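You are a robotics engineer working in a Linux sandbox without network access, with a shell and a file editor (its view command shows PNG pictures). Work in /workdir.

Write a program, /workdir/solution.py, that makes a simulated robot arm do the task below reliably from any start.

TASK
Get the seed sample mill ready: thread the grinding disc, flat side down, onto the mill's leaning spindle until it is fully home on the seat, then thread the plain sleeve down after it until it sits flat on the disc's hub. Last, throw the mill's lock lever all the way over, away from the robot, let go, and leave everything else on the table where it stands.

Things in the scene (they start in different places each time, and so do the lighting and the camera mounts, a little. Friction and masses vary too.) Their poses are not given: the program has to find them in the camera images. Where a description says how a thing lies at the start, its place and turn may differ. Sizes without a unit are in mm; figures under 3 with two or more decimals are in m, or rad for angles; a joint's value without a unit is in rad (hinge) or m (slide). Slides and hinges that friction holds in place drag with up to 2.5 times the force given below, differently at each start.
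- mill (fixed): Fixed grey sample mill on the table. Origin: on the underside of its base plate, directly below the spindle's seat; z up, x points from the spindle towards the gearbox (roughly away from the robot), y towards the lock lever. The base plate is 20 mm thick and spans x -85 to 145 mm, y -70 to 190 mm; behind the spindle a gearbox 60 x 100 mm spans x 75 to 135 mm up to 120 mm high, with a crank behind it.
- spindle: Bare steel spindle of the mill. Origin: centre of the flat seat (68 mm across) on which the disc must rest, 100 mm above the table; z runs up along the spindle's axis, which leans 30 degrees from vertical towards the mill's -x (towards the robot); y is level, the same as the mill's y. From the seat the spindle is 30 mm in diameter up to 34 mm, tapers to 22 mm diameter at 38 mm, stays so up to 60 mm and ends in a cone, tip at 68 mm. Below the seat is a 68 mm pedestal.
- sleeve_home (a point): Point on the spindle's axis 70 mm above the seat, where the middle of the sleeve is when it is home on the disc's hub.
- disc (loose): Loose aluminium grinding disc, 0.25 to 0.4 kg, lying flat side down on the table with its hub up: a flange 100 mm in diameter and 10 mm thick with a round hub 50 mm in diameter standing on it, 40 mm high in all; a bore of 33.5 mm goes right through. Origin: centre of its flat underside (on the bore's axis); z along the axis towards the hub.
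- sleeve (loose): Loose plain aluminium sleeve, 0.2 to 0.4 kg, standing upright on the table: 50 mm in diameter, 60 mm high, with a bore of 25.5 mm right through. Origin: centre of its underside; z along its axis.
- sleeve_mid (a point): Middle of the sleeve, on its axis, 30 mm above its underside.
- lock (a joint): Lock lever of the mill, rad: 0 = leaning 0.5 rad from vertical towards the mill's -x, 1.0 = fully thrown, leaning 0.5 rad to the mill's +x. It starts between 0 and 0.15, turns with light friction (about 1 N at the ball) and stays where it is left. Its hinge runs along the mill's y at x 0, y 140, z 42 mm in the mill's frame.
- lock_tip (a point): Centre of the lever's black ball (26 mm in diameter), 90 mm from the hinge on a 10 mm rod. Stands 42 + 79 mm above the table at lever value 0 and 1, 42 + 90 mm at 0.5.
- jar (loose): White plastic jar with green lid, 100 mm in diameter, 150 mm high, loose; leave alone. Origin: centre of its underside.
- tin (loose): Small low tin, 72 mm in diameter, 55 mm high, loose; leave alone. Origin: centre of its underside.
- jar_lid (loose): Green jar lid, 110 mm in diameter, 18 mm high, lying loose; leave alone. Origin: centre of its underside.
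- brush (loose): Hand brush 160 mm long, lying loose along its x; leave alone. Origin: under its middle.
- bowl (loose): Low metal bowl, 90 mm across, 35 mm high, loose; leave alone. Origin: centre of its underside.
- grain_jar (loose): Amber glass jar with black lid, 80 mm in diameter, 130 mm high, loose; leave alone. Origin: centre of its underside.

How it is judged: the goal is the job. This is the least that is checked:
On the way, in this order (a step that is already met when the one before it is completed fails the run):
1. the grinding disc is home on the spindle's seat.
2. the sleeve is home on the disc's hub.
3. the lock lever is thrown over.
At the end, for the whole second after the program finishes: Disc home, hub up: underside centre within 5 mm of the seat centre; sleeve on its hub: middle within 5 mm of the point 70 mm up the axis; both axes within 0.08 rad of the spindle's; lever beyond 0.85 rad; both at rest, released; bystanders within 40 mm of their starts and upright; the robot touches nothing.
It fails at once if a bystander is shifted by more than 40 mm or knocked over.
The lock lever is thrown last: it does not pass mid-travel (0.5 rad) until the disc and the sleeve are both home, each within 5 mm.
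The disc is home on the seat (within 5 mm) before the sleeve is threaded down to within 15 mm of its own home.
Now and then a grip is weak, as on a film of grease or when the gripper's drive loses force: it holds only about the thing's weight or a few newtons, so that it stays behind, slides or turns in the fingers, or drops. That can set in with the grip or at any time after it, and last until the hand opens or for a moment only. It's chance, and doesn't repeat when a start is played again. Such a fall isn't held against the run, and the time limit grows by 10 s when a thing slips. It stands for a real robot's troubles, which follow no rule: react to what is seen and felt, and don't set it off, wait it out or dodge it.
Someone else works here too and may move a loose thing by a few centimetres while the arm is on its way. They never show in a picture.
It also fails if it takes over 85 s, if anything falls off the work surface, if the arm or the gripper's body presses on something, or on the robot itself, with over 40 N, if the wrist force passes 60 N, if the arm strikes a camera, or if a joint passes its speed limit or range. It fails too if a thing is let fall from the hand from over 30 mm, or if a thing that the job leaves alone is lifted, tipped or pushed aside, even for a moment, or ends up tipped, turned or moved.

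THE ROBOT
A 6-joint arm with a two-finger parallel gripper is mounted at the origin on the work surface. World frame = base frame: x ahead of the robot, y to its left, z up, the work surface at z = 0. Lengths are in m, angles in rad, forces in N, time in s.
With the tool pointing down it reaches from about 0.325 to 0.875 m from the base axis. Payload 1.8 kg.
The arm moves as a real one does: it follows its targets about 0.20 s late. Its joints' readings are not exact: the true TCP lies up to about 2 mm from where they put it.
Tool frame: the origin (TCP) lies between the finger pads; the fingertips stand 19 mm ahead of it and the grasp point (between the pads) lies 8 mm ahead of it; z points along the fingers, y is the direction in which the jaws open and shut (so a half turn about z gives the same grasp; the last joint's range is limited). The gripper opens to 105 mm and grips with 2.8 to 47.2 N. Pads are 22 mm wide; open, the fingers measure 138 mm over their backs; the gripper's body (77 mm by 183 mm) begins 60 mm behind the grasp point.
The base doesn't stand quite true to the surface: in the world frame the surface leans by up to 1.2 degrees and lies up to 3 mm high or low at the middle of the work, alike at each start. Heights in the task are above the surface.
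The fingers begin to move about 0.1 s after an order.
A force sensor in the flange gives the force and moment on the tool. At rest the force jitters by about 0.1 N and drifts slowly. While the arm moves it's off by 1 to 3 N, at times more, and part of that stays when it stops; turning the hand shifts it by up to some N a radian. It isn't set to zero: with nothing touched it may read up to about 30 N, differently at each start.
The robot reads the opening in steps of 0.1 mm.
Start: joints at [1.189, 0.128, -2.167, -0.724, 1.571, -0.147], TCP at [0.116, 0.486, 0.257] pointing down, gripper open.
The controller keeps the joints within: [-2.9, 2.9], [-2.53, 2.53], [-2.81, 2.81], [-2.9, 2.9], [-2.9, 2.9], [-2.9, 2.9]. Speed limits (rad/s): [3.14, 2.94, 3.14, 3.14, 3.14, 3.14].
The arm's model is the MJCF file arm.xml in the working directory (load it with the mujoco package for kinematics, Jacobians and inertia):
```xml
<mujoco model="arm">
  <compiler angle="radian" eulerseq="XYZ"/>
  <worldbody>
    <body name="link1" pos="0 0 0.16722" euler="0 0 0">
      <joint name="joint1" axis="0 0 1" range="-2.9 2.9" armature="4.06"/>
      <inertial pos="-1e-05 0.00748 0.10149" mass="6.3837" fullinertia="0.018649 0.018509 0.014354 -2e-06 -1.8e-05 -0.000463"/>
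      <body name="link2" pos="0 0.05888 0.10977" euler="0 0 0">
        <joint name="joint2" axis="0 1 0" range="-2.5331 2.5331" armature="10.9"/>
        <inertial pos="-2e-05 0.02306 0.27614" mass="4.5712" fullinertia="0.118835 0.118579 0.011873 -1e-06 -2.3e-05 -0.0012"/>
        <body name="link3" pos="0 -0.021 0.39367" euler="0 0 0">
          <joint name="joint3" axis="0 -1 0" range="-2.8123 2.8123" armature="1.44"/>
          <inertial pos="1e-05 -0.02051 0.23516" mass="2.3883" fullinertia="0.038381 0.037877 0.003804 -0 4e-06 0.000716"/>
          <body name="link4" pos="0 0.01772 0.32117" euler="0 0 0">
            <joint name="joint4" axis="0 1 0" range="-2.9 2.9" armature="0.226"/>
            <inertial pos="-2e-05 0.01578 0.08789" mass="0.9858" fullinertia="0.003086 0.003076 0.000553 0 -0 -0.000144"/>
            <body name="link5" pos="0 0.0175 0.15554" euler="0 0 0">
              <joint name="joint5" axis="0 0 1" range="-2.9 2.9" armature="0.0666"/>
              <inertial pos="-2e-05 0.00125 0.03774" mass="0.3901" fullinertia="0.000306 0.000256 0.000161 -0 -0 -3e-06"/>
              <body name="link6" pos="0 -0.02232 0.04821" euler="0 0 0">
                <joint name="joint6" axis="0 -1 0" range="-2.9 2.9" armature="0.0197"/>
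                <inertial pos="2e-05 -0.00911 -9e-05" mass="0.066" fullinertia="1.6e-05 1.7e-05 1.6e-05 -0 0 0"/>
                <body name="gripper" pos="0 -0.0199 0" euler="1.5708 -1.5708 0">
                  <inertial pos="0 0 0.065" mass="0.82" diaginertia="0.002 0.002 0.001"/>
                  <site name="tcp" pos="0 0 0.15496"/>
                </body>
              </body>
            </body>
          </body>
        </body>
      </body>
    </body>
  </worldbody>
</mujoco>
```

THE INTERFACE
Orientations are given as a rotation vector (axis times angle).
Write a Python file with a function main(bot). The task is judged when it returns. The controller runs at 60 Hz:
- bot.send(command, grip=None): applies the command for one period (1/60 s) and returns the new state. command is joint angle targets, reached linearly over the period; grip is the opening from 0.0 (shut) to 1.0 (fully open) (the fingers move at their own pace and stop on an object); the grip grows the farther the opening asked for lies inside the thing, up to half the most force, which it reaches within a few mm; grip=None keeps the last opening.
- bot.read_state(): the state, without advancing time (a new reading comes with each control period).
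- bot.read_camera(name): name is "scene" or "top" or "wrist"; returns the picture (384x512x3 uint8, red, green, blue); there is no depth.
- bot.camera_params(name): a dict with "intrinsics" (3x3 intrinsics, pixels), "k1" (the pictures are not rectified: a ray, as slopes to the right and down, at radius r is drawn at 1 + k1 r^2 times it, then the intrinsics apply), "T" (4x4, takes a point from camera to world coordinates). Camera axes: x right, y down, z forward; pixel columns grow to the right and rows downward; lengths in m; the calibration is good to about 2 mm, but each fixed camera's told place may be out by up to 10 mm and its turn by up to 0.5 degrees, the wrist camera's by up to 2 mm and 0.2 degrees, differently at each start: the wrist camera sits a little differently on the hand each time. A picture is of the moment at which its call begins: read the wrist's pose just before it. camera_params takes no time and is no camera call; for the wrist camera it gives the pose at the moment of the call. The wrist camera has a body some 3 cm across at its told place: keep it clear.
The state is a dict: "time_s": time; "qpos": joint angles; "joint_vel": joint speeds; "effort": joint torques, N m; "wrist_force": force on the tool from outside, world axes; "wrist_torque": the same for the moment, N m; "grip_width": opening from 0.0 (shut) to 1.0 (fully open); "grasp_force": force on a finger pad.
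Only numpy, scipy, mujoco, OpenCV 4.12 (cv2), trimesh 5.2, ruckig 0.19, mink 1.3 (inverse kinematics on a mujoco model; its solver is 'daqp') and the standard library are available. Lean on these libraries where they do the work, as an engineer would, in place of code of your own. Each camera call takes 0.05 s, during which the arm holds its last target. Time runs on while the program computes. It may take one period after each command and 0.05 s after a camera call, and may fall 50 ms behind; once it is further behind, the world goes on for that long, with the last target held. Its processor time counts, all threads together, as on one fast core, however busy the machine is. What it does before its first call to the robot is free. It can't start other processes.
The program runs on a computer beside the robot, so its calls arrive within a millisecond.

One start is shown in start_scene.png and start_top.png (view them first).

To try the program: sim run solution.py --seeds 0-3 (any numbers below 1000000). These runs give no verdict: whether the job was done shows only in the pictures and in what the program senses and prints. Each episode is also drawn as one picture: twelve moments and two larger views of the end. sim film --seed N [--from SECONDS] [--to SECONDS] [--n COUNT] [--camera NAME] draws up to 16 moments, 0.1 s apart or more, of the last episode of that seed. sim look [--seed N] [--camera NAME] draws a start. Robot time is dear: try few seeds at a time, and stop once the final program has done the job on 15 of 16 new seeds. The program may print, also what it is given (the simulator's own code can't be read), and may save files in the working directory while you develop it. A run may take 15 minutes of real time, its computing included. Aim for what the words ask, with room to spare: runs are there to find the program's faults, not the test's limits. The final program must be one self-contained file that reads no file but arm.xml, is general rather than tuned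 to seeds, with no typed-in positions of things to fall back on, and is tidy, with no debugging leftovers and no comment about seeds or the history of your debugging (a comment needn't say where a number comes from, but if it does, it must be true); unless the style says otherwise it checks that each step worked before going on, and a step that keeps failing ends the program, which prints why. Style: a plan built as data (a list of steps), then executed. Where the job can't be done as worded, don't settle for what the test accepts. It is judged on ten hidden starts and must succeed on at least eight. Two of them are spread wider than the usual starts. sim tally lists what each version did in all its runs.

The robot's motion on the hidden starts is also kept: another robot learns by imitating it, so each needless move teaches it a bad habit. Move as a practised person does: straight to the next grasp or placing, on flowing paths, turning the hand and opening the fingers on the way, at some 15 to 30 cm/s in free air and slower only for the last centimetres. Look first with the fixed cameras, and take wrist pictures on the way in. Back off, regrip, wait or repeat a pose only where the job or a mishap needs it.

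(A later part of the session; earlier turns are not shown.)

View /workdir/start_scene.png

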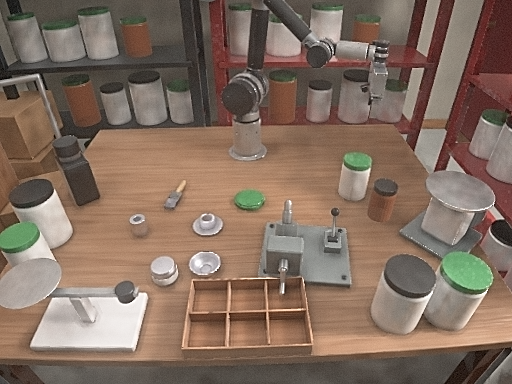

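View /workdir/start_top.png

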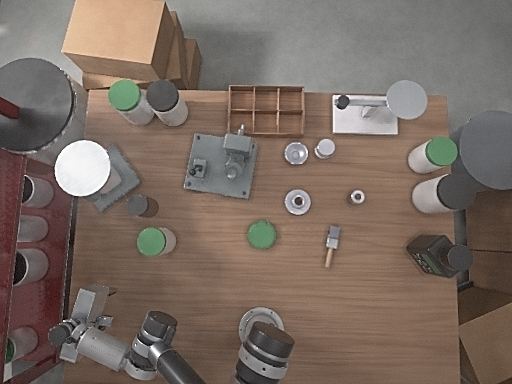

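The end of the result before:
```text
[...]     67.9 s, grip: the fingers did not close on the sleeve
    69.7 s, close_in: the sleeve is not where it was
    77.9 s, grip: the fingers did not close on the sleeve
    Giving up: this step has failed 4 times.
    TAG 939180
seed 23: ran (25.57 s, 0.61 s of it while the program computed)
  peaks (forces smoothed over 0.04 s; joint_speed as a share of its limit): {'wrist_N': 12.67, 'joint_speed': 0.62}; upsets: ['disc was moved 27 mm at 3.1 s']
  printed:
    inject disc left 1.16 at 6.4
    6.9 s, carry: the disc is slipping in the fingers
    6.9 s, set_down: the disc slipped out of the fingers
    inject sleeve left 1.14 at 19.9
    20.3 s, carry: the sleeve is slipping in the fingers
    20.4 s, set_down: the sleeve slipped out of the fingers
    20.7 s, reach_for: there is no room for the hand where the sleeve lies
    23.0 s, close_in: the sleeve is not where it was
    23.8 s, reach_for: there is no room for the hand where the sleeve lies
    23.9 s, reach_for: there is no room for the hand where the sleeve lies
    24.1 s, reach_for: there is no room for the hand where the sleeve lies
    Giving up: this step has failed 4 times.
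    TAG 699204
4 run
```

```bash
cd /workdir; wc -l p?.py; rm -f data/r[0-9]*.pkl; python ana.py 21 fp 22 33; cp /tmp/o.png /tmp/o2.png; python ana.py 23 fp 20 26; python ana.py 21 l 28 33 8 ; ls pics
```

View /tmp/o2.png

View /tmp/o.png

```bash
cd /workdir; sim film --seed 22 --from 21 --to 45 --n 16 --camera wrist
```

```text
  132 p1.py
  435 p2.py
  551 p3.py
 1118 total
38 22.18 sleeve 0.87 [ 1.8 -0.0 38.7] [-0.3  0.5] 
39 22.52 sleeve 0.57 [ 0.8  0.2 40.9] [-0.2  0.6] 
39 22.52 sleeve 0.91 [-0.7 -0.1 45.6] [-0.9  0.3] 
39 22.52 mill 0.50 [465.7 237.4 140.6] [ 0.6 -0.6] 2.6
40 23.11 sleeve 0.68 [423.3 148.3  -0.8] [ 3.2 -4.5] 
40 23.11 sleeve 0.50 [424.4 144.8   7.8] [ 1.6 -1.1] 
40 23.11 sleeve 0.42 [472.7 235.8 128.4] [-26.5  -6.0] 
40 23.11 sleeve 0.36 [470.3 233.1 144.8] [-25.7  -3.1] 
40 23.11 sleeve 0.29 [464.7 244.2 149.5] [-28.1  -0.2] 
40 23.11 sleeve 0.35 [457.7 237.4 143.3] [-29.4  -2.8] 
40 23.11 sleeve 0.76 [418.6 106.4  28.7] [-1.9 57.3] 
40 23.11 sleeve 0.81 [406.2 189.7  25.5] [57.2  2.7] 
40 23.11 sleeve 0.89 [425.2 106.4  21.8] [-1.5 57.3] 
40 23.11 sleeve 0.49 [393.8 119.7  31.9] [49.5 28.8] 
40 23.11 sleeve 0.55 [348.9 154.1  26.6] [57.0  5.5] 
40 23.11 sleeve 0.67 [424.3 105.3  33.8] [ 7.4 56.8] 
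40 23.11 sleeve 0.38 [357.9 129.1  31.8] [47.6 31.8] 
40 23.11 sleeve 0.00 [415.0 108.1  29.4] [-56.6   8.6] 
40 23.11 sleeve 0.00 [418.0 107.3  29.3] [-53.9  19.5] 
40 23.11 sleeve 0.29 [429.6  89.7  34.3] [-21.3  52.0] 
40 23.11 sleeve 0.00 [417.9 102.1  29.3] [-48.3  30.8] 
40 23.11 sleeve 0.03 [415.5  97.1  29.4] [-41.9  39.1] 
40 23.11 sleeve 0.56 [411.0 105.9  24.8] [-2.8 57.2] 
40 23.11 sleeve 0.02 [372.9  87.9  30.5] [28.6 49.7] 
41 23.46 sleeve 0.88 [425.2 106.1  19.4] [-1.5 57.3] 
42 23.81 sleeve 0.90 [425.9 106.4  18.0] [-1.5 57.3] 
43 24.16 sleeve 0.63 [426.7 106.1  16.0] [-1.5 57.3] 
43 24.16 sleeve 0.74 [460.6 107.2  17.1] [-1.5 57.3] 
44 24.51 sleeve 0.47 [461.7 105.1  16.8] [-1.5 57.3] 
44 24.51 sleeve 0.53 [431.4 167.5  16.9] [-1.5 57.3] 
45 24.86 sleeve 0.28 [458.3 106.5  14.9] [-1.5 57.3] 
45 24.86 sleeve 0.50 [432.6 165.1  18.5] [-1.5 57.3] 
46 25.21 sleeve 0.23 [458.0 106.5  12.7] [-1.6 57.3] 
46 25.21 sleeve 0.50 [432.3 164.4  16.8] [-1.5 57.3] 
47 26.19 sleeve 0.00 [473.1 239.5 142.8] [-28.1  -1.8] 
47 26.19 sleeve 0.00 [469.2 238.3 149.8] [-28.1  -1.8] 
47 26.19 sleeve 0.00 [462.9 242.2 128.0] [-28.1  -1.8] 
47 26.19 sleeve 0.30 [426.0 141.4  -4.4] [ 5.7 -2.9] 
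47 26.19 sleeve 0.00 [464.6 233.0 156.2] [-28.1  -1.8] 
47 26.19 sleeve 0.18 [410.2  98.4  17.5] [ 1.0 -1.3] 
47 26.19 sleeve 0.42 [439.1 104.4  26.0] [-2.7 57.2] 
47 26.19 sleeve 0.82 [397.4  84.6  29.3] [57.2 -0.2] 
47 26.19 sleeve 0.53 [431.7 104.6  24.6] [ 5.6 57.0] 
47 26.19 sleeve 0.26 [449.4  81.1  29.1] [-53.8  19.8] 
47 26.19 sleeve 0.51 [461.2  84.8  29.3] [56.8  6.9] 
47 26.19 sleeve 0.28 [463.7 116.4  25.8] [-50.3  27.5] 
47 26.19 sleeve 0.25 [436.2 102.8  32.0] [-14.2  55.5] 
47 26.19 sleeve 0.42 [467.6  77.7  28.5] [52.1 23.6] 
47 26.19 sleeve 0.23 [417.2 106.4  19.7] [18.2 54.3] 
47 26.19 sleeve 0.00 [484.7  69.2  28.2] [46.1 34.0] 
47 26.19 sleeve 0.26 [415.7 110.8  31.5] [31.9 47.5] 
47 26.19 sleeve 0.56 [459.1 139.8  22.3] [-57.0   5.7] 
47 26.19 sleeve 0.00 [491.4  42.4  27.9] [38.6 42.3] 
47 26.19 sleeve 0.00 [424.9  55.6  28.5] [-24.9  51.6] 
48 26.54 sleeve 0.76 [397.5  85.0  31.4] [57.2 -0.2] 
49 26.89 sleeve 0.72 [397.5  84.8  30.9] [57.2 -0.1] 
49 26.89 sleeve 0.74 [397.7 139.6  31.0] [57.2 -0.1] 
50 27.49 sleeve 0.00 [369.1 146.5  -2.8] [ 0.6 -0.6] 
50 27.49 sleeve 0.00 [373.4 131.2  17.0] [ 0.6 -0.6] 
50 27.49 sleeve 0.00 [453.5 227.6 149.7] [-28.1  -1.8] 
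50 27.49 sleeve 0.00 [465.1 232.3 128.9] [-28.1  -1.8] 
50 27.49 sleeve 0.00 [458.3 227.8 143.3] [-28.1  -1.8] 
50 27.49 sleeve 0.00 [461.2 232.1 135.8] [-28.1  -1.8] 
50 27.49 sleeve 0.33 [360.0 135.8  31.0] [-16.9  54.6] 
50 27.49 sleeve 0.43 [357.1 137.5  34.0] [-15.0  55.2] 
50 27.49 sleeve 0.22 [374.1 134.9  28.2] [-41.4  39.6] 
50 27.49 sleeve 0.00 [347.8  81.7  29.7] [ 8.6 56.6] 
50 27.49 sleeve 0.58 [437.5 160.3  38.4] [-1.8 57.1] 
50 27.49 sleeve 0.30 [367.8 137.9  30.0] [-32.4  47.2] 
50 27.49 sleeve 0.21 [375.1 135.7  30.1] [-48.7  30.1] 
50 27.49 sleeve 0.00 [338.8  79.6  29.8] [19.5 53.9] 
50 27.49 sleeve 0.03 [337.5  97.1  30.3] [29.0 49.4] 
50 27.49 sleeve 0.20 [326.9 130.2  30.1] [53.0 21.3] 
50 27.49 sleeve 0.31 [378.3 136.2  30.0] [38.8 42.1] 
50 27.49 sleeve 0.32 [381.9 136.0  25.9] [44.0 36.7] 
50 27.49 sleeve 0.17 [376.8 137.0  29.5] [-53.3  21.0] 
50 27.49 sleeve 0.40 [347.8 164.1  33.9] [56.0 11.8] 
51 29.05 sleeve 0.00 [386.7 -58.2  14.8] [ 0.6 -0.6] 
51 29.05 sleeve 0.00 [462.0 248.4  -2.6] [ 0.6 -0.6] 
51 29.05 sleeve 0.00 [206.7 106.2  -1.6] [ 0.6 -0.6] 
51 29.05 sleeve 0.00 [462.3 245.5  17.4] [ 0.6 -0.6] 
51 29.05 sleeve 0.00 [217.5 109.1  18.3] [ 0.6 -0.6] 
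51 29.05 sleeve 0.00 [388.8 -49.9  -5.1] [ 0.6 -0.6] 
51 29.05 sleeve 0.51 [418.9 184.8   1.3] [ 2.9 -1.3] 
51 29.05 sleeve 0.34 [437.5 184.9  17.3] [-0.0  0.4] 
51 29.05 sleeve 0.00 [406.4 -59.8  -5.4] [ 0.6 -0.6] 
51 29.05 sleeve 0.53 [538.4 183.9  -3.5] [-0.6  3.5] 
51 29.05 sleeve 0.00 [408.4 -41.2  14.8] [ 0.6 -0.6] 
51 29.05 sleeve 0.38 [546.4 196.8  15.5] [1.0 2.3] 
51 29.05 sleeve 0.00 [233.0 134.0  -0.2] [-0.9 -0.5] 
51 29.05 sleeve 0.25 [250.8 136.2  14.2] [1.4 0.7] 
51 29.05 sleeve 0.42 [241.7  59.2  27.3] [-23.2  52.4] 
51 29.05 sleeve 0.57 [267.8  63.4  30.2] [-34.4  45.8] 
51 29.05 sleeve 0.29 [448.5 -51.3  31.7] [-54.5  17.2] 
51 29.05 sleeve 0.24 [210.8 109.2  33.4] [-26.6  50.7] 
51 29.05 sleeve 0.07 [362.9 -70.9  26.9] [-54.2  17.7] 
51 29.05 sleeve 0.66 [276.9  71.0  30.6] [-40.3  40.3] 
51 29.05 sleeve 0.00 [544.6 224.1  29.3] [-42.3  38.6] 
51 29.05 sleeve 0.29 [231.5  52.9  32.4] [-9.9 55.6] 
51 29.05 sleeve 0.61 [284.6  82.9  34.2] [-54.4  17.8] 
51 29.05 sleeve 0.20 [208.0 109.5  28.8] [-13.4  55.7] 
51 29.05 sleeve 0.00 [550.8 229.0  29.3] [-49.0  29.6] 
51 29.05 sleeve 0.00 [500.0 262.5  30.2] [-49.0  29.6] 
51 29.05 sleeve 0.00 [504.0 268.9  30.2] [-42.3  38.6] 
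51 29.05 sleeve 0.50 [281.8  70.2  34.5] [-51.6  24.6] 
52 30.53 sleeve 0.32 [279.3  73.7  34.4] [-40.5  40.2] 
52 30.53 sleeve 0.42 [272.5  67.3  30.2] [-40.5  40.1] 
53 30.88 sleeve 0.20 [278.8  71.0  33.7] [-40.3  40.4] 
53 30.88 sleeve 0.28 [259.1  47.2  28.9] [-40.2  40.4] 
54 31.23 sleeve 0.11 [273.7  72.1  25.7] [-40.3  40.3] 
54 31.23 sleeve 0.28 [232.3  88.9  31.0] [-40.3  40.3] 
55 31.58 sleeve 0.09 [276.8  71.9  32.0] [-40.3  40.4] 
55 31.58 sleeve 0.50 [236.0  98.1  28.3] [-39.9  40.8] 
37 20.27 sleeve 0.24 [ 0.9  0.1 40.6] [0.0 0.8] 
37 20.27 sleeve 0.44 [20.0 -0.0 28.7] [-10.0   0.8] 
37 20.27 mill 0.57 [566.3 115.7 140.9] [ 0.9 -0.7] -0.5
38 20.68 sleeve 0.00 [453.5 -22.3  -2.4] [ 0.9 -0.7] 
38 20.68 sleeve 0.00 [444.8 -24.7  17.7] [ 0.9 -0.7] 
38 20.68 sleeve 0.45 [573.6 114.6 128.8] [-23.4  -1.2] 
38 20.68 sleeve 0.31 [568.8 124.7 150.4] [-27.8  -1.6] 
38 20.68 sleeve 0.40 [574.6 108.5 141.2] [-27.7  -0.9] 
38 20.68 sleeve 0.29 [554.7 107.2 148.3] [-29.3   2.5] 
38 20.68 sleeve 0.67 [534.4 -14.5  33.7] [ 2.3 57.2] 
38 20.68 sleeve 0.70 [522.7 -13.1  22.5] [ 4.9 57.0] 
38 20.68 sleeve 0.00 [508.1 -42.6  29.5] [-56.1  11.7] 
38 20.68 sleeve 0.42 [480.7   3.9  35.4] [53.3 20.3] 
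38 20.68 sleeve 0.37 [526.1 -15.3  14.1] [24.4 51.6] 
38 20.68 sleeve 0.00 [488.4 -39.0  29.9] [-52.7  22.4] 
38 20.68 sleeve 0.73 [505.1  23.9  23.2] [57.3  0.3] 
38 20.68 sleeve 0.65 [537.4 -15.5  44.3] [-9.8 56.4] 
38 20.68 sleeve 0.34 [482.7 -13.3  36.0] [47.8 30.6] 
38 20.68 sleeve 0.09 [485.6 -48.5  29.9] [-40.3  40.7] 
38 20.68 sleeve 0.00 [456.0 -42.1  30.3] [56.3 10.6] 
38 20.68 sleeve 0.00 [489.0 -42.5  29.2] [-47.5  32.0] 
38 20.68 sleeve 0.09 [438.8 -52.0  30.9] [33.1 46.8] 
38 20.68 sleeve 0.00 [446.0 -57.4  30.3] [40.9 40.1] 
39 20.80 sleeve 0.00 [459.1 -23.3  17.5] [ 0.9 -0.7] 
39 20.80 sleeve 0.63 [557.3  22.5  -8.7] [-5.7 -2.1] 
39 20.80 sleeve 0.37 [565.6 129.9 140.8] [-27.3  -4.2] 
39 20.80 sleeve 0.37 [574.6 110.1 136.0] [-25.7   1.3] 
39 20.80 sleeve 0.30 [566.6 116.7 160.8] [-28.6   0.6] 
39 20.80 sleeve 0.35 [578.6 112.2 145.9] [-32.8  -0.4] 
39 20.80 sleeve 0.79 [503.4  71.1  30.0] [57.3 -1.3] 
39 20.80 sleeve 0.80 [528.5 -13.8  29.1] [ 2.2 57.2] 
39 20.80 sleeve 0.48 [481.4  -4.0  35.0] [49.4 28.8] 
39 20.80 sleeve 0.58 [523.0  47.3  21.9] [53.2 20.7] 
39 20.80 sleeve 0.44 [522.0 -14.2  23.2] [ 7.5 56.8] 
39 20.80 sleeve 0.60 [558.0 -12.1  17.2] [-5.7 57.0] 
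39 20.80 sleeve 0.29 [482.5 -12.6  31.3] [39.1 41.5] 
39 20.80 sleeve 0.38 [558.4  19.9  32.1] [-47.7  31.7] 
39 20.80 sleeve 0.47 [477.7   3.1  44.9] [56.9  6.9] 
39 20.80 sleeve 0.36 [532.1  36.6  40.8] [27.1 50.5] 
39 20.80 sleeve 0.55 [564.3 -26.2  39.4] [-20.1  53.6] 
39 20.80 sleeve 0.27 [540.3  33.6  31.5] [23.2 52.3] 
39 20.80 sleeve 0.48 [573.0  -6.5  26.0] [-29.1  49.4] 
39 20.80 sleeve 0.60 [503.5  -7.0  36.0] [-56.4   9.8] 
40 21.15 sleeve 0.61 [528.7 -13.9  29.3] [ 2.1 57.2] 
40 21.15 sleeve 0.65 [531.7 -14.1  32.6] [ 2.2 57.2] 
41 21.50 sleeve 0.78 [530.8 -14.2  33.9] [ 2.0 57.2] 
42 21.85 sleeve 0.77 [533.8 -15.6  34.4] [ 1.9 57.2] 
43 22.20 sleeve 0.59 [535.8 -16.6  35.2] [ 1.8 57.2] 
43 22.20 sleeve 0.58 [535.6 -18.5  33.9] [ 1.8 57.2] 
44 22.55 sleeve 0.40 [536.4 -18.8  34.8] [ 1.8 57.2] 
44 22.55 sleeve 0.48 [534.2  41.2  35.7] [ 1.8 57.2] 
45 22.90 sleeve 0.31 [537.5 -18.9  34.7] [ 1.8 57.2] 
45 22.90 sleeve 0.47 [534.6  39.7  34.6] [ 1.8 57.2] 
46 23.80 sleeve 0.59 [565.8  14.3  16.1] [ 1.7 -0.4] 
46 23.80 sleeve 0.42 [559.9  19.7  -9.2] [ 0.6 -0.4] 
46 23.80 sleeve 0.00 [563.8 114.7 137.2] [-27.9  -0.3] 
46 23.80 sleeve 0.00 [555.1 114.6 150.7] [-27.9  -0.3] 
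46 23.80 sleeve 0.00 [564.2 111.6 146.6] [-27.9  -0.3] 
46 23.80 sleeve 0.00 [568.6 121.8 130.8] [-27.9  -0.3] 
46 23.80 sleeve 0.93 [546.4   1.9  30.8] [53.9 19.6] 
46 23.80 sleeve 0.81 [569.1 -14.2  26.0] [-0.0 56.5] 
46 23.80 sleeve 0.90 [581.2 -22.2  16.8] [-19.7  53.6] 
46 23.80 sleeve 0.59 [575.4 -24.7  23.0] [-12.7  55.9] 
46 23.80 sleeve 0.43 [547.3  16.1  37.0] [57.3 -0.7] 
46 23.80 sleeve 0.66 [543.8   3.9  25.7] [56.1 11.6] 
46 23.80 sleeve 0.56 [565.0 -17.3  23.7] [10.4 55.9] 
46 23.80 sleeve 0.47 [591.1 -21.1  30.5] [-30.5  48.5] 
46 23.80 sleeve 0.35 [549.6  -1.5  18.1] [49.5 28.9] 
46 23.80 sleeve 0.66 [597.3   5.9  29.6] [-55.8  12.7] 
46 23.80 sleeve 0.28 [514.7 -10.0  19.7] [30.9 48.2] 
46 23.80 sleeve 0.25 [527.5 -12.4  26.4] [22.1 52.9] 
46 23.80 sleeve 0.40 [552.5  -5.9  22.5] [39.7 41.3] 
46 23.80 sleeve 0.31 [568.8   7.0  28.2] [-47.7  31.8] 
47 23.93 sleeve 0.43 [573.4  26.7 -13.1] [ 0.6 -0.8] 
47 23.93 sleeve 0.53 [554.3  14.2  22.5] [ 1.6 -0.9] 
47 23.93 sleeve 0.00 [554.2 113.7 150.2] [-27.9  -0.3] 
47 23.93 sleeve 0.00 [563.8 114.7 137.2] [-27.9  -0.3] 
47 23.93 sleeve 0.00 [564.2 109.6 146.6] [-27.9  -0.3] 
47 23.93 sleeve 0.00 [576.5 120.6 135.2] [-27.9  -0.3] 
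47 23.93 sleeve 0.92 [545.9   3.0  19.4] [54.0 19.2] 
47 23.93 sleeve 0.63 [545.4   2.6  22.5] [55.3 15.0] 
47 23.93 sleeve 0.79 [514.2  15.9  44.3] [56.8 -0.1] 
47 23.93 sleeve 0.90 [581.1 -22.2  16.8] [-19.7  53.6] 
47 23.93 sleeve 0.70 [545.6  -1.4  29.7] [50.4 27.2] 
47 23.93 sleeve 0.51 [536.3 -19.2  28.5] [ 0.3 57.3] 
47 23.93 sleeve 0.47 [590.0 -23.4  29.5] [-12.6  55.9] 
47 23.93 sleeve 0.48 [605.7   6.4  29.7] [-56.0  12.0] 
47 23.93 sleeve 0.44 [559.2 -22.0  27.3] [10.7 56.3] 
47 23.93 sleeve 0.58 [583.0 -21.8  17.4] [-24.9  51.6] 
47 23.93 sleeve 0.42 [568.9   8.2  23.4] [-48.0  31.2] 
47 23.93 sleeve 0.35 [607.6   1.5  24.6] [-53.1  21.0] 
47 23.93 sleeve 0.38 [545.7  -6.3  35.8] [44.2 36.0] 
47 23.93 sleeve 0.31 [563.7 -23.6  30.2] [18.3 54.1] 
48 24.09 sleeve 0.40 [555.3  14.9  14.6] [ 0.4 -0.4] 
48 24.09 sleeve 0.55 [570.9   4.9  -0.3] [ 1.5 -3.3] 
48 24.09 sleeve 0.00 [555.1 111.6 150.7] [-27.9  -0.3] 
48 24.09 sleeve 0.00 [571.6 109.6 141.6] [-27.9  -0.3] 
48 24.09 sleeve 0.00 [559.0 114.7 143.7] [-27.9  -0.3] 
48 24.09 sleeve 0.00 [576.5 120.6 135.2] [-27.9  -0.3] 
48 24.09 sleeve 0.91 [545.9   2.9  19.8] [54.0 19.2] 
48 24.09 sleeve 0.61 [544.8   2.8  24.0] [55.5 14.0] 
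48 24.09 sleeve 0.44 [536.4 -19.4  28.7] [ 0.1 57.2] 
48 24.09 sleeve 0.89 [581.2 -22.2  17.2] [-19.9  53.5] 
48 24.09 sleeve 0.55 [545.3  17.6  27.2] [57.3 -0.2] 
48 24.09 sleeve 0.61 [546.0   0.8  25.3] [52.8 22.2] 
48 24.09 sleeve 0.44 [590.6 -23.2  26.9] [-11.1  56.2] 
48 24.09 sleeve 0.52 [598.2  11.7  22.2] [-56.5   9.4] 
48 24.09 sleeve 0.58 [568.5 -17.3  23.2] [10.8 56.2] 
48 24.09 sleeve 0.35 [611.6  -0.1  28.6] [-52.8  22.3] 
48 24.09 sleeve 0.30 [551.3 -11.8  31.7] [32.0 47.5] 
48 24.09 sleeve 0.39 [589.1 -20.8  20.2] [-31.4  47.9] 
48 24.09 sleeve 0.48 [548.1 -10.6  34.4] [45.0 35.3] 
48 24.09 sleeve 0.33 [577.9   2.0  28.5] [-46.9  32.9] 
28.08 [427.3 109.9 133.6] [-3.1  6.6 42.6] 76 76.1 0.0 [-9.7  8.9 -1.7]
28.22 [421.6 113.9 156.5] [-4.1  8.3 54.1] 76 76.1 0.0 [-8.2 10.5 -2.8]
28.35 [417.5 119.3 189.8] [-6.9  8.7 54.9] 76 76.1 0.0 [-9.0 10.9 -1.0]
28.48 [412.1 125.1 224.8] [-7.1  7.7 48.5] 76 76.1 0.0 [-10.2   8.1  -3.5]
28.62 [406.2 130.4 256.2] [-4.6  5.3 34.3] 76 76.1 0.0 [-10.1   9.8  -2.3]
28.75 [401.1 134.0 278.2] [-0.7  2.6 18.3] 76 76.1 0.0 [-10.2   9.8  -1.1]
28.88 [398.1 135.8 288.9] [2.2 0.9 7.9] 76 76.1 0.0 [-9.9  9.1 -1.1]
29.02 [397.6 136.3 292.5] [2.7 0.4 4.4] 76 76.1 0.0 [-9.8  9.1 -1.9]
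29.78 [400.2 136.7 296.5] [-0.7 -0.0 -0.3] 76 76.1 0.0 [-10.0   9.1  -1.6]
29.92 [400.2 136.7 296.8] [-6.0 -0.2 -5.3] 76 76.1 0.0 [-10.1   9.3  -1.5]
30.05 [398.2 136.8 296.0] [-15.5  -0.5 -14.7] 76 76.1 0.0 [-10.2   8.6  -0.5]
30.18 [389.3 136.4 287.9] [-23.5  -0.7 -21.4] 76 76.1 0.0 [-8.7  9.4 -0.8]
30.32 [375.4 136.2 275.4] [-28.0  -1.0 -25.0] 76 76.1 0.0 [-8.5  8.4 -1.5]
30.45 [358.5 136.0 260.4] [-29.4  -1.3 -26.2] 76 76.1 0.0 [-9.4  8.2 -0.4]
30.63 [334.5 135.9 241.6] [-29.1  -0.7 -27.7] 76 76.1 0.0 [-11.4   6.8   0.1]
30.77 [317.4 136.3 225.5] [-23.0   6.0 -18.5] 76 76.1 0.0 [-9.5  7.3 -1.3]
30.95 [299.0 143.7 212.2] [-23.0  10.1 -16.6] 76 76.1 0.0 [-10.2   5.9  -1.0]
31.08 [287.6 152.3 206.4] [-27.9  10.7 -20.8] 76 76.1 0.0 [-10.2   6.6   0.1]
31.22 [272.0 161.8 196.7] [-27.5   8.7 -20.6] 76 76.1 0.0 [-10.7   5.8  -1.5]
31.40 [252.6 173.0 183.8] [-12.4   2.5 -24.5] 76 76.1 0.0 [-11.9   5.8   0.4]
31.53 [246.7 177.5 171.6] [  7.8  -1.7 -35.4] 76 76.1 0.0 [-12.0   6.3   0.4]
31.72 [259.6 182.7 144.5] [ 25.7 -12.3 -57.2] 76 76.1 0.0 [-12.3   7.1   0.9]
film_14_0.png
film_14_1.png
film_16_0.png
film_16_1.png
film_22_2.png
film_22_3.png
film_22_4.png
film_22_5.png
film_22_6.png
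film_22_7.png
film_25_1.png
film_25_2.png
film_25_3.png
film_29_20.png
film_29_21.png
film_29_22.png
film_29_23.png
```

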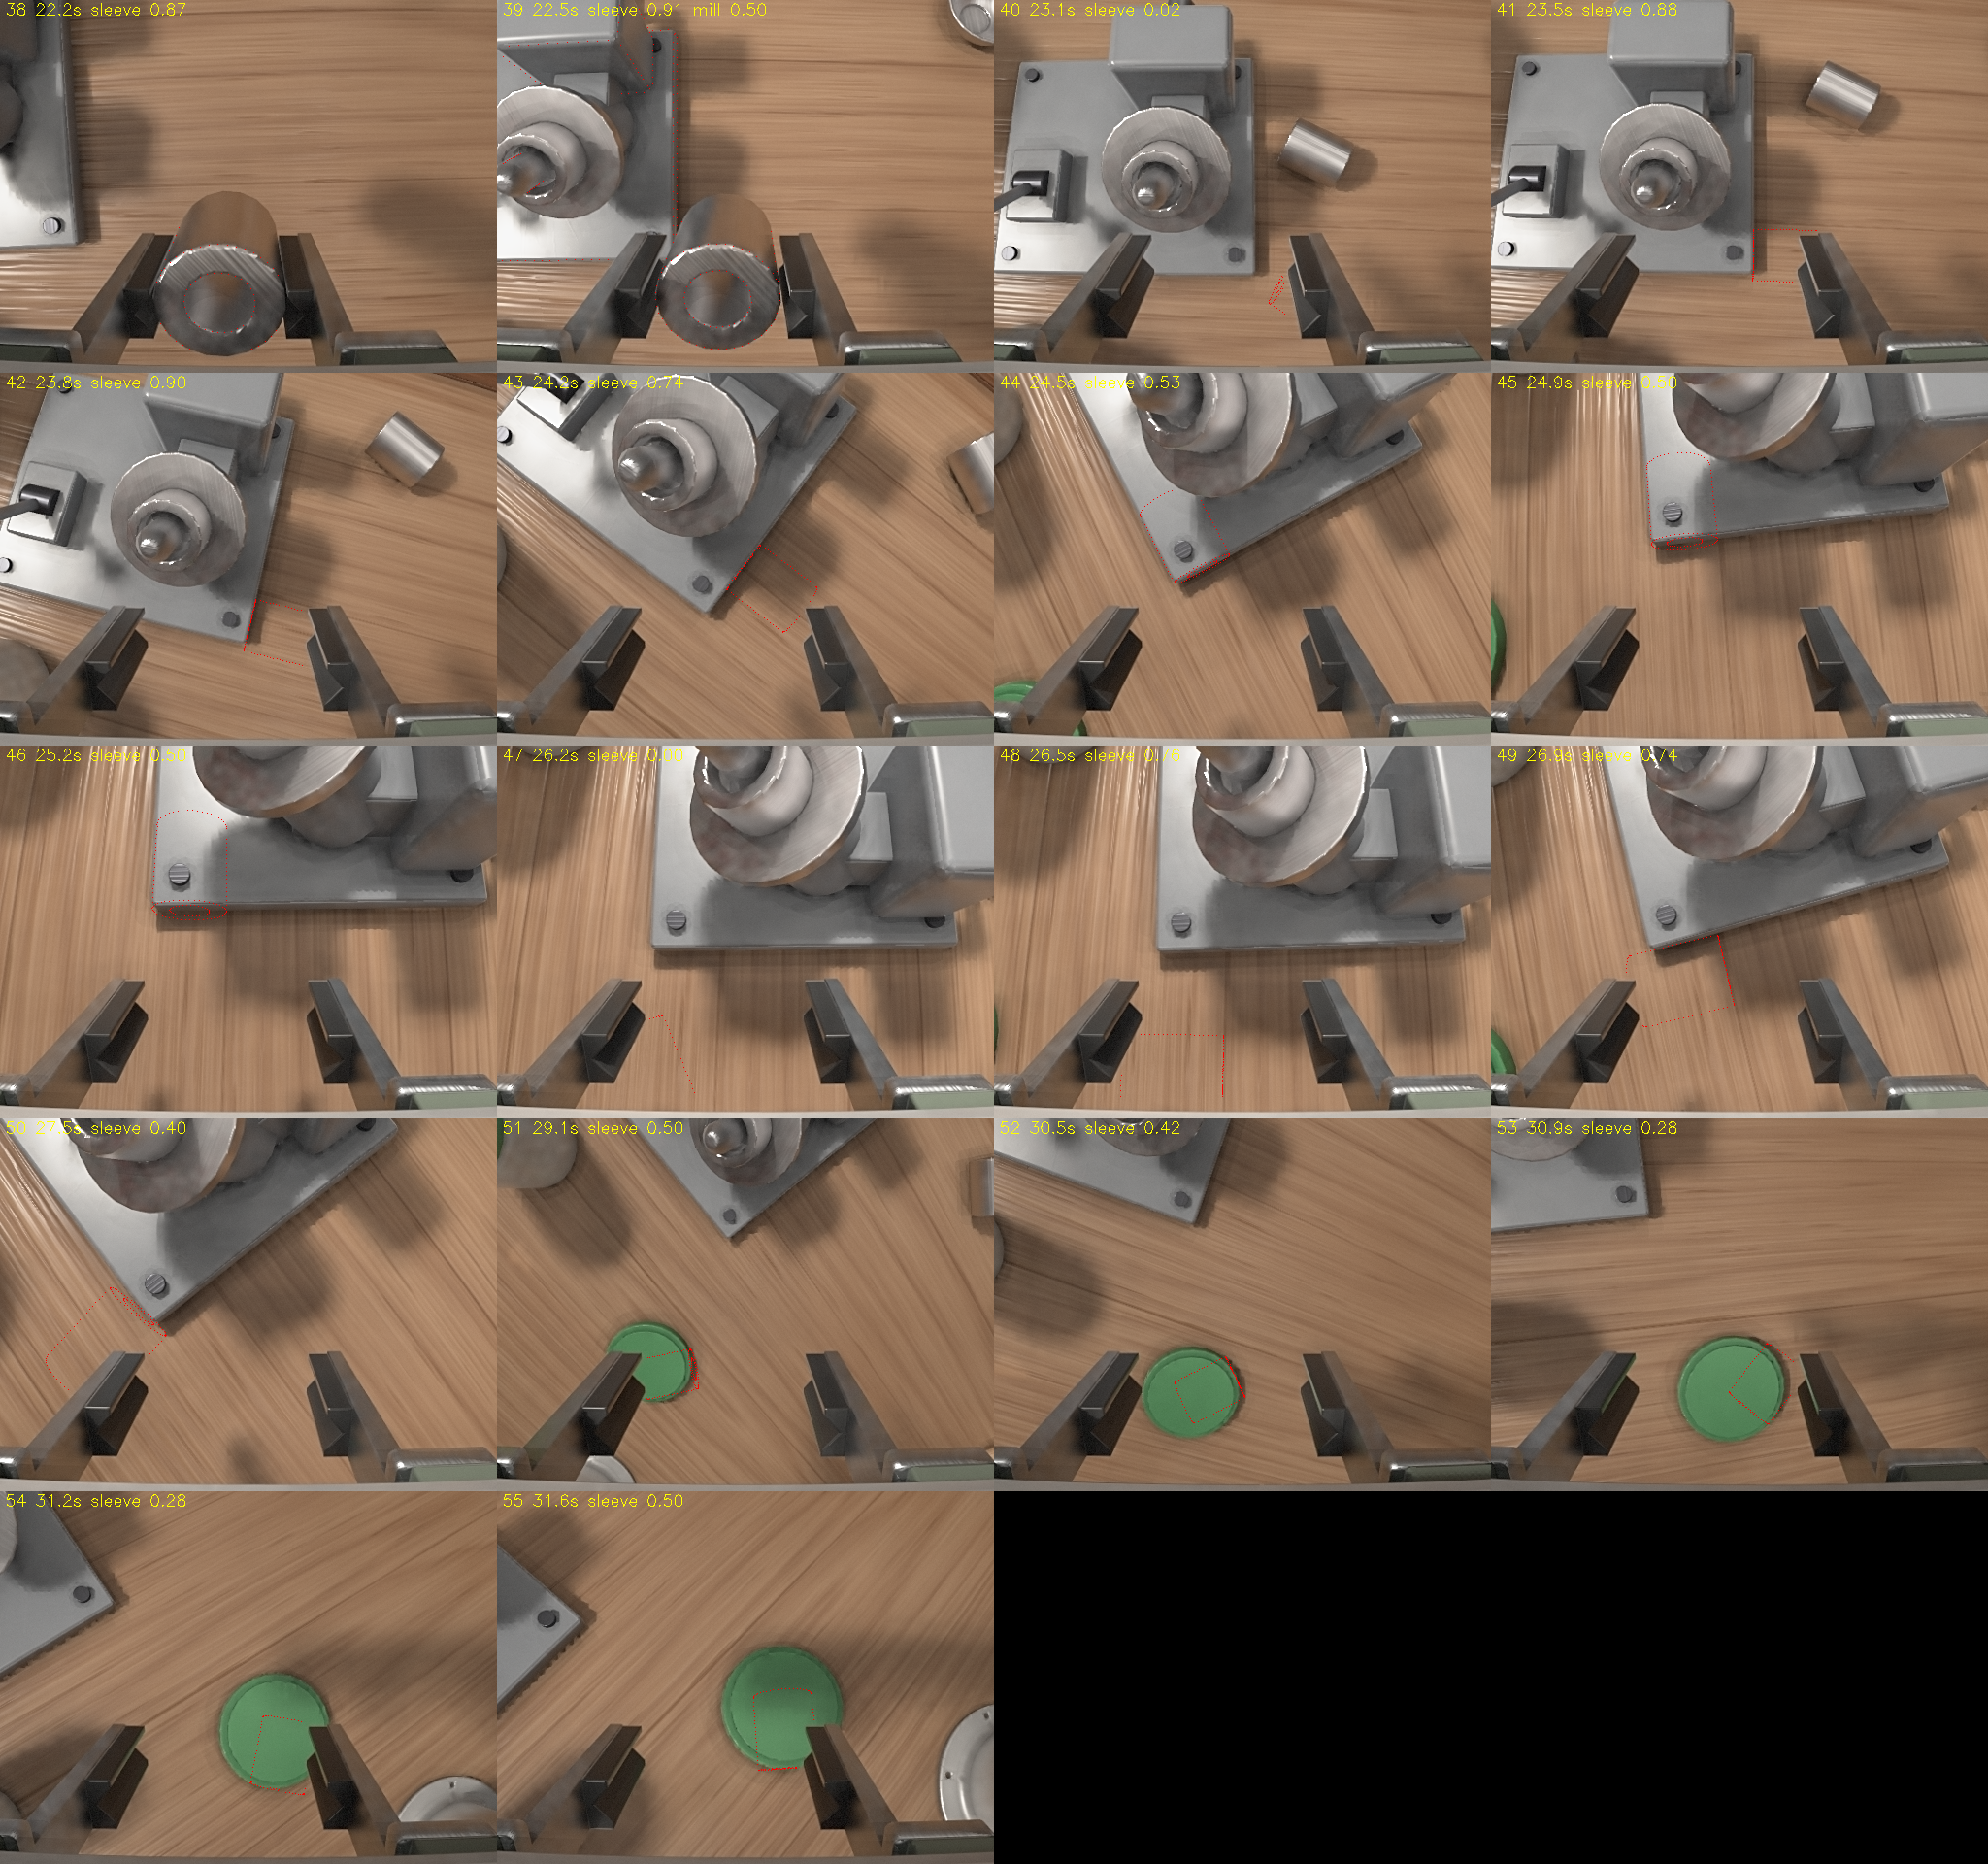

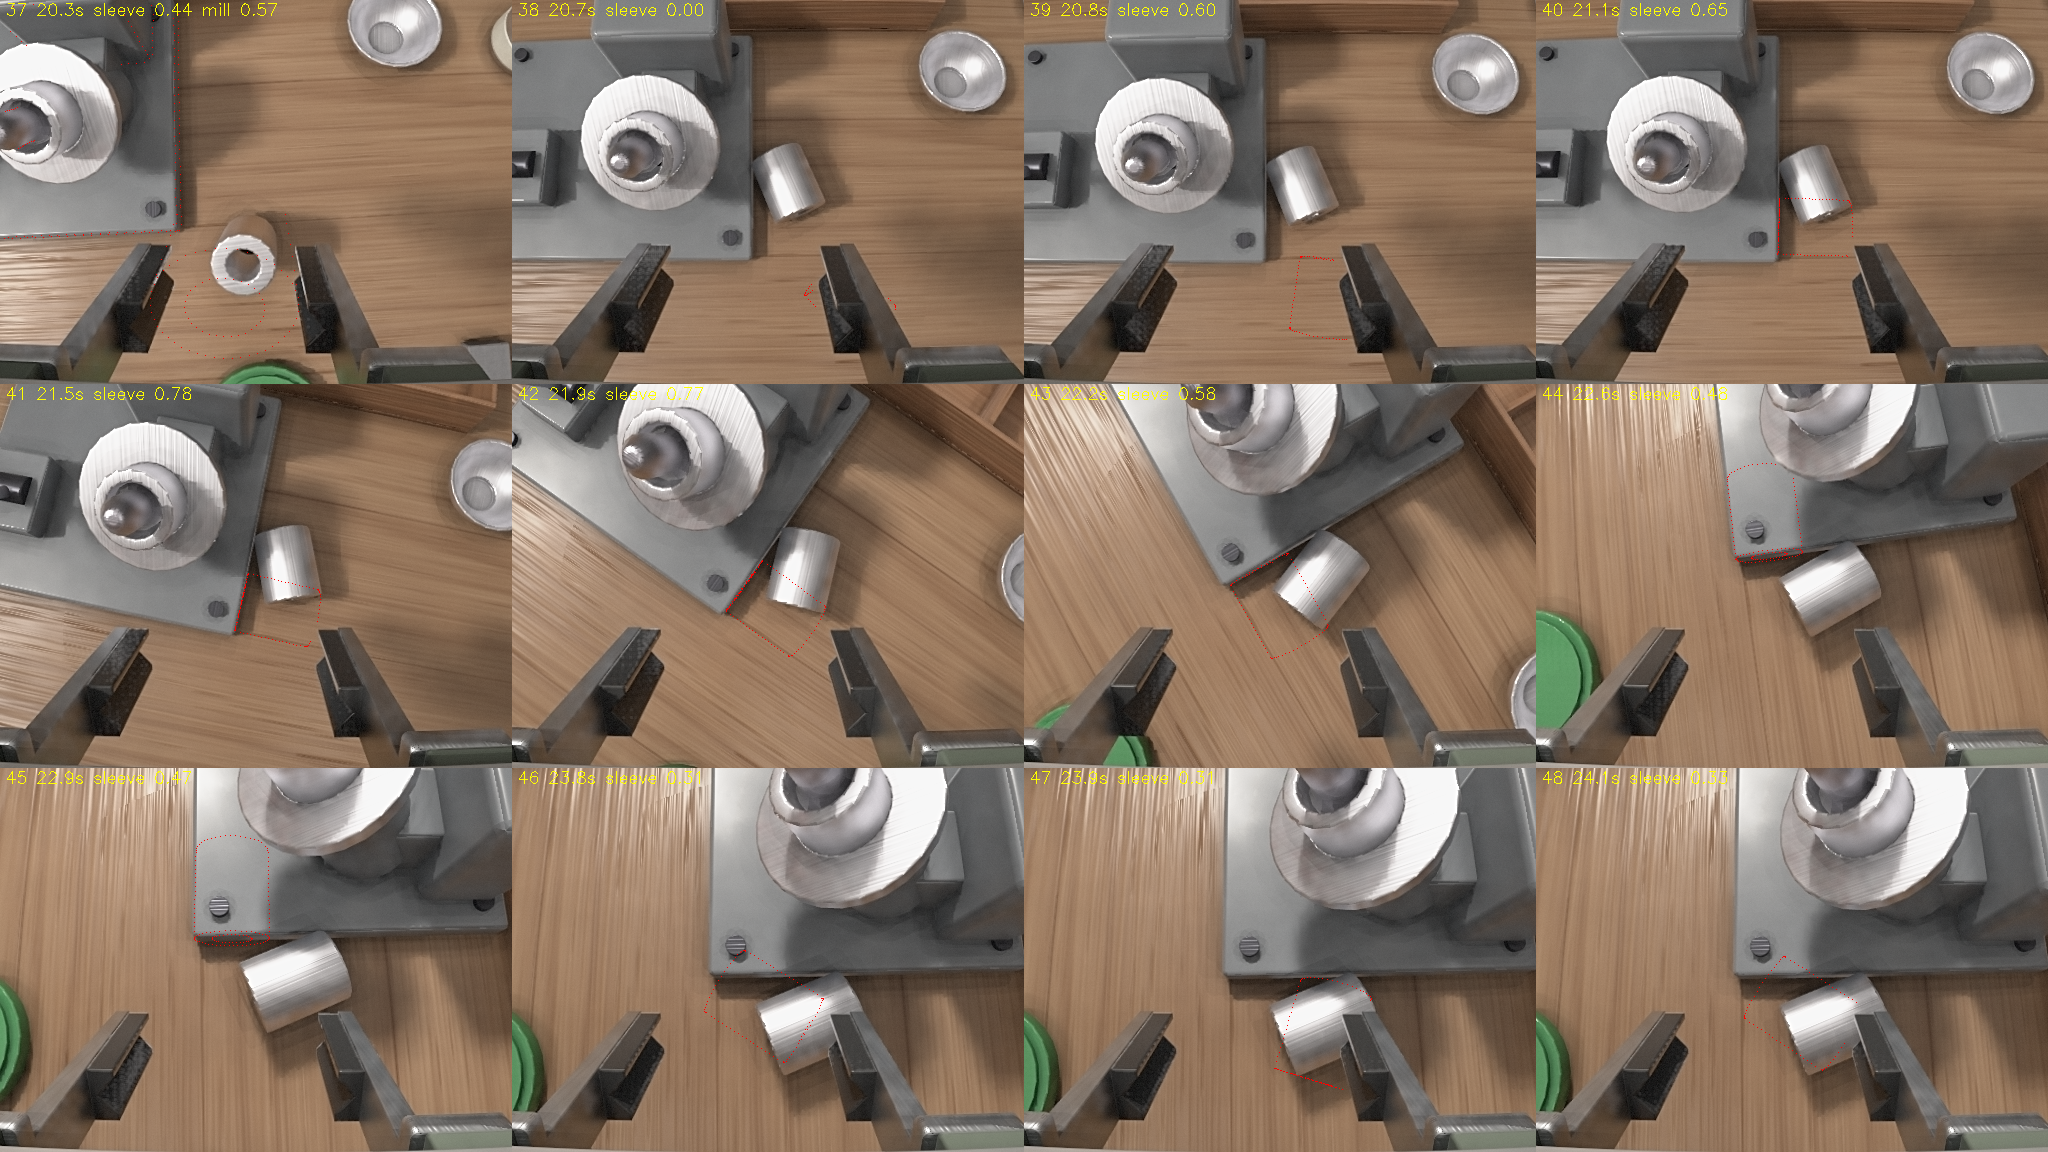

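```text
picture: /workdir/pics/part_0_22.png
```

View /workdir/pics/part_0_22.png

View /workdir/pics/film_29_21.png

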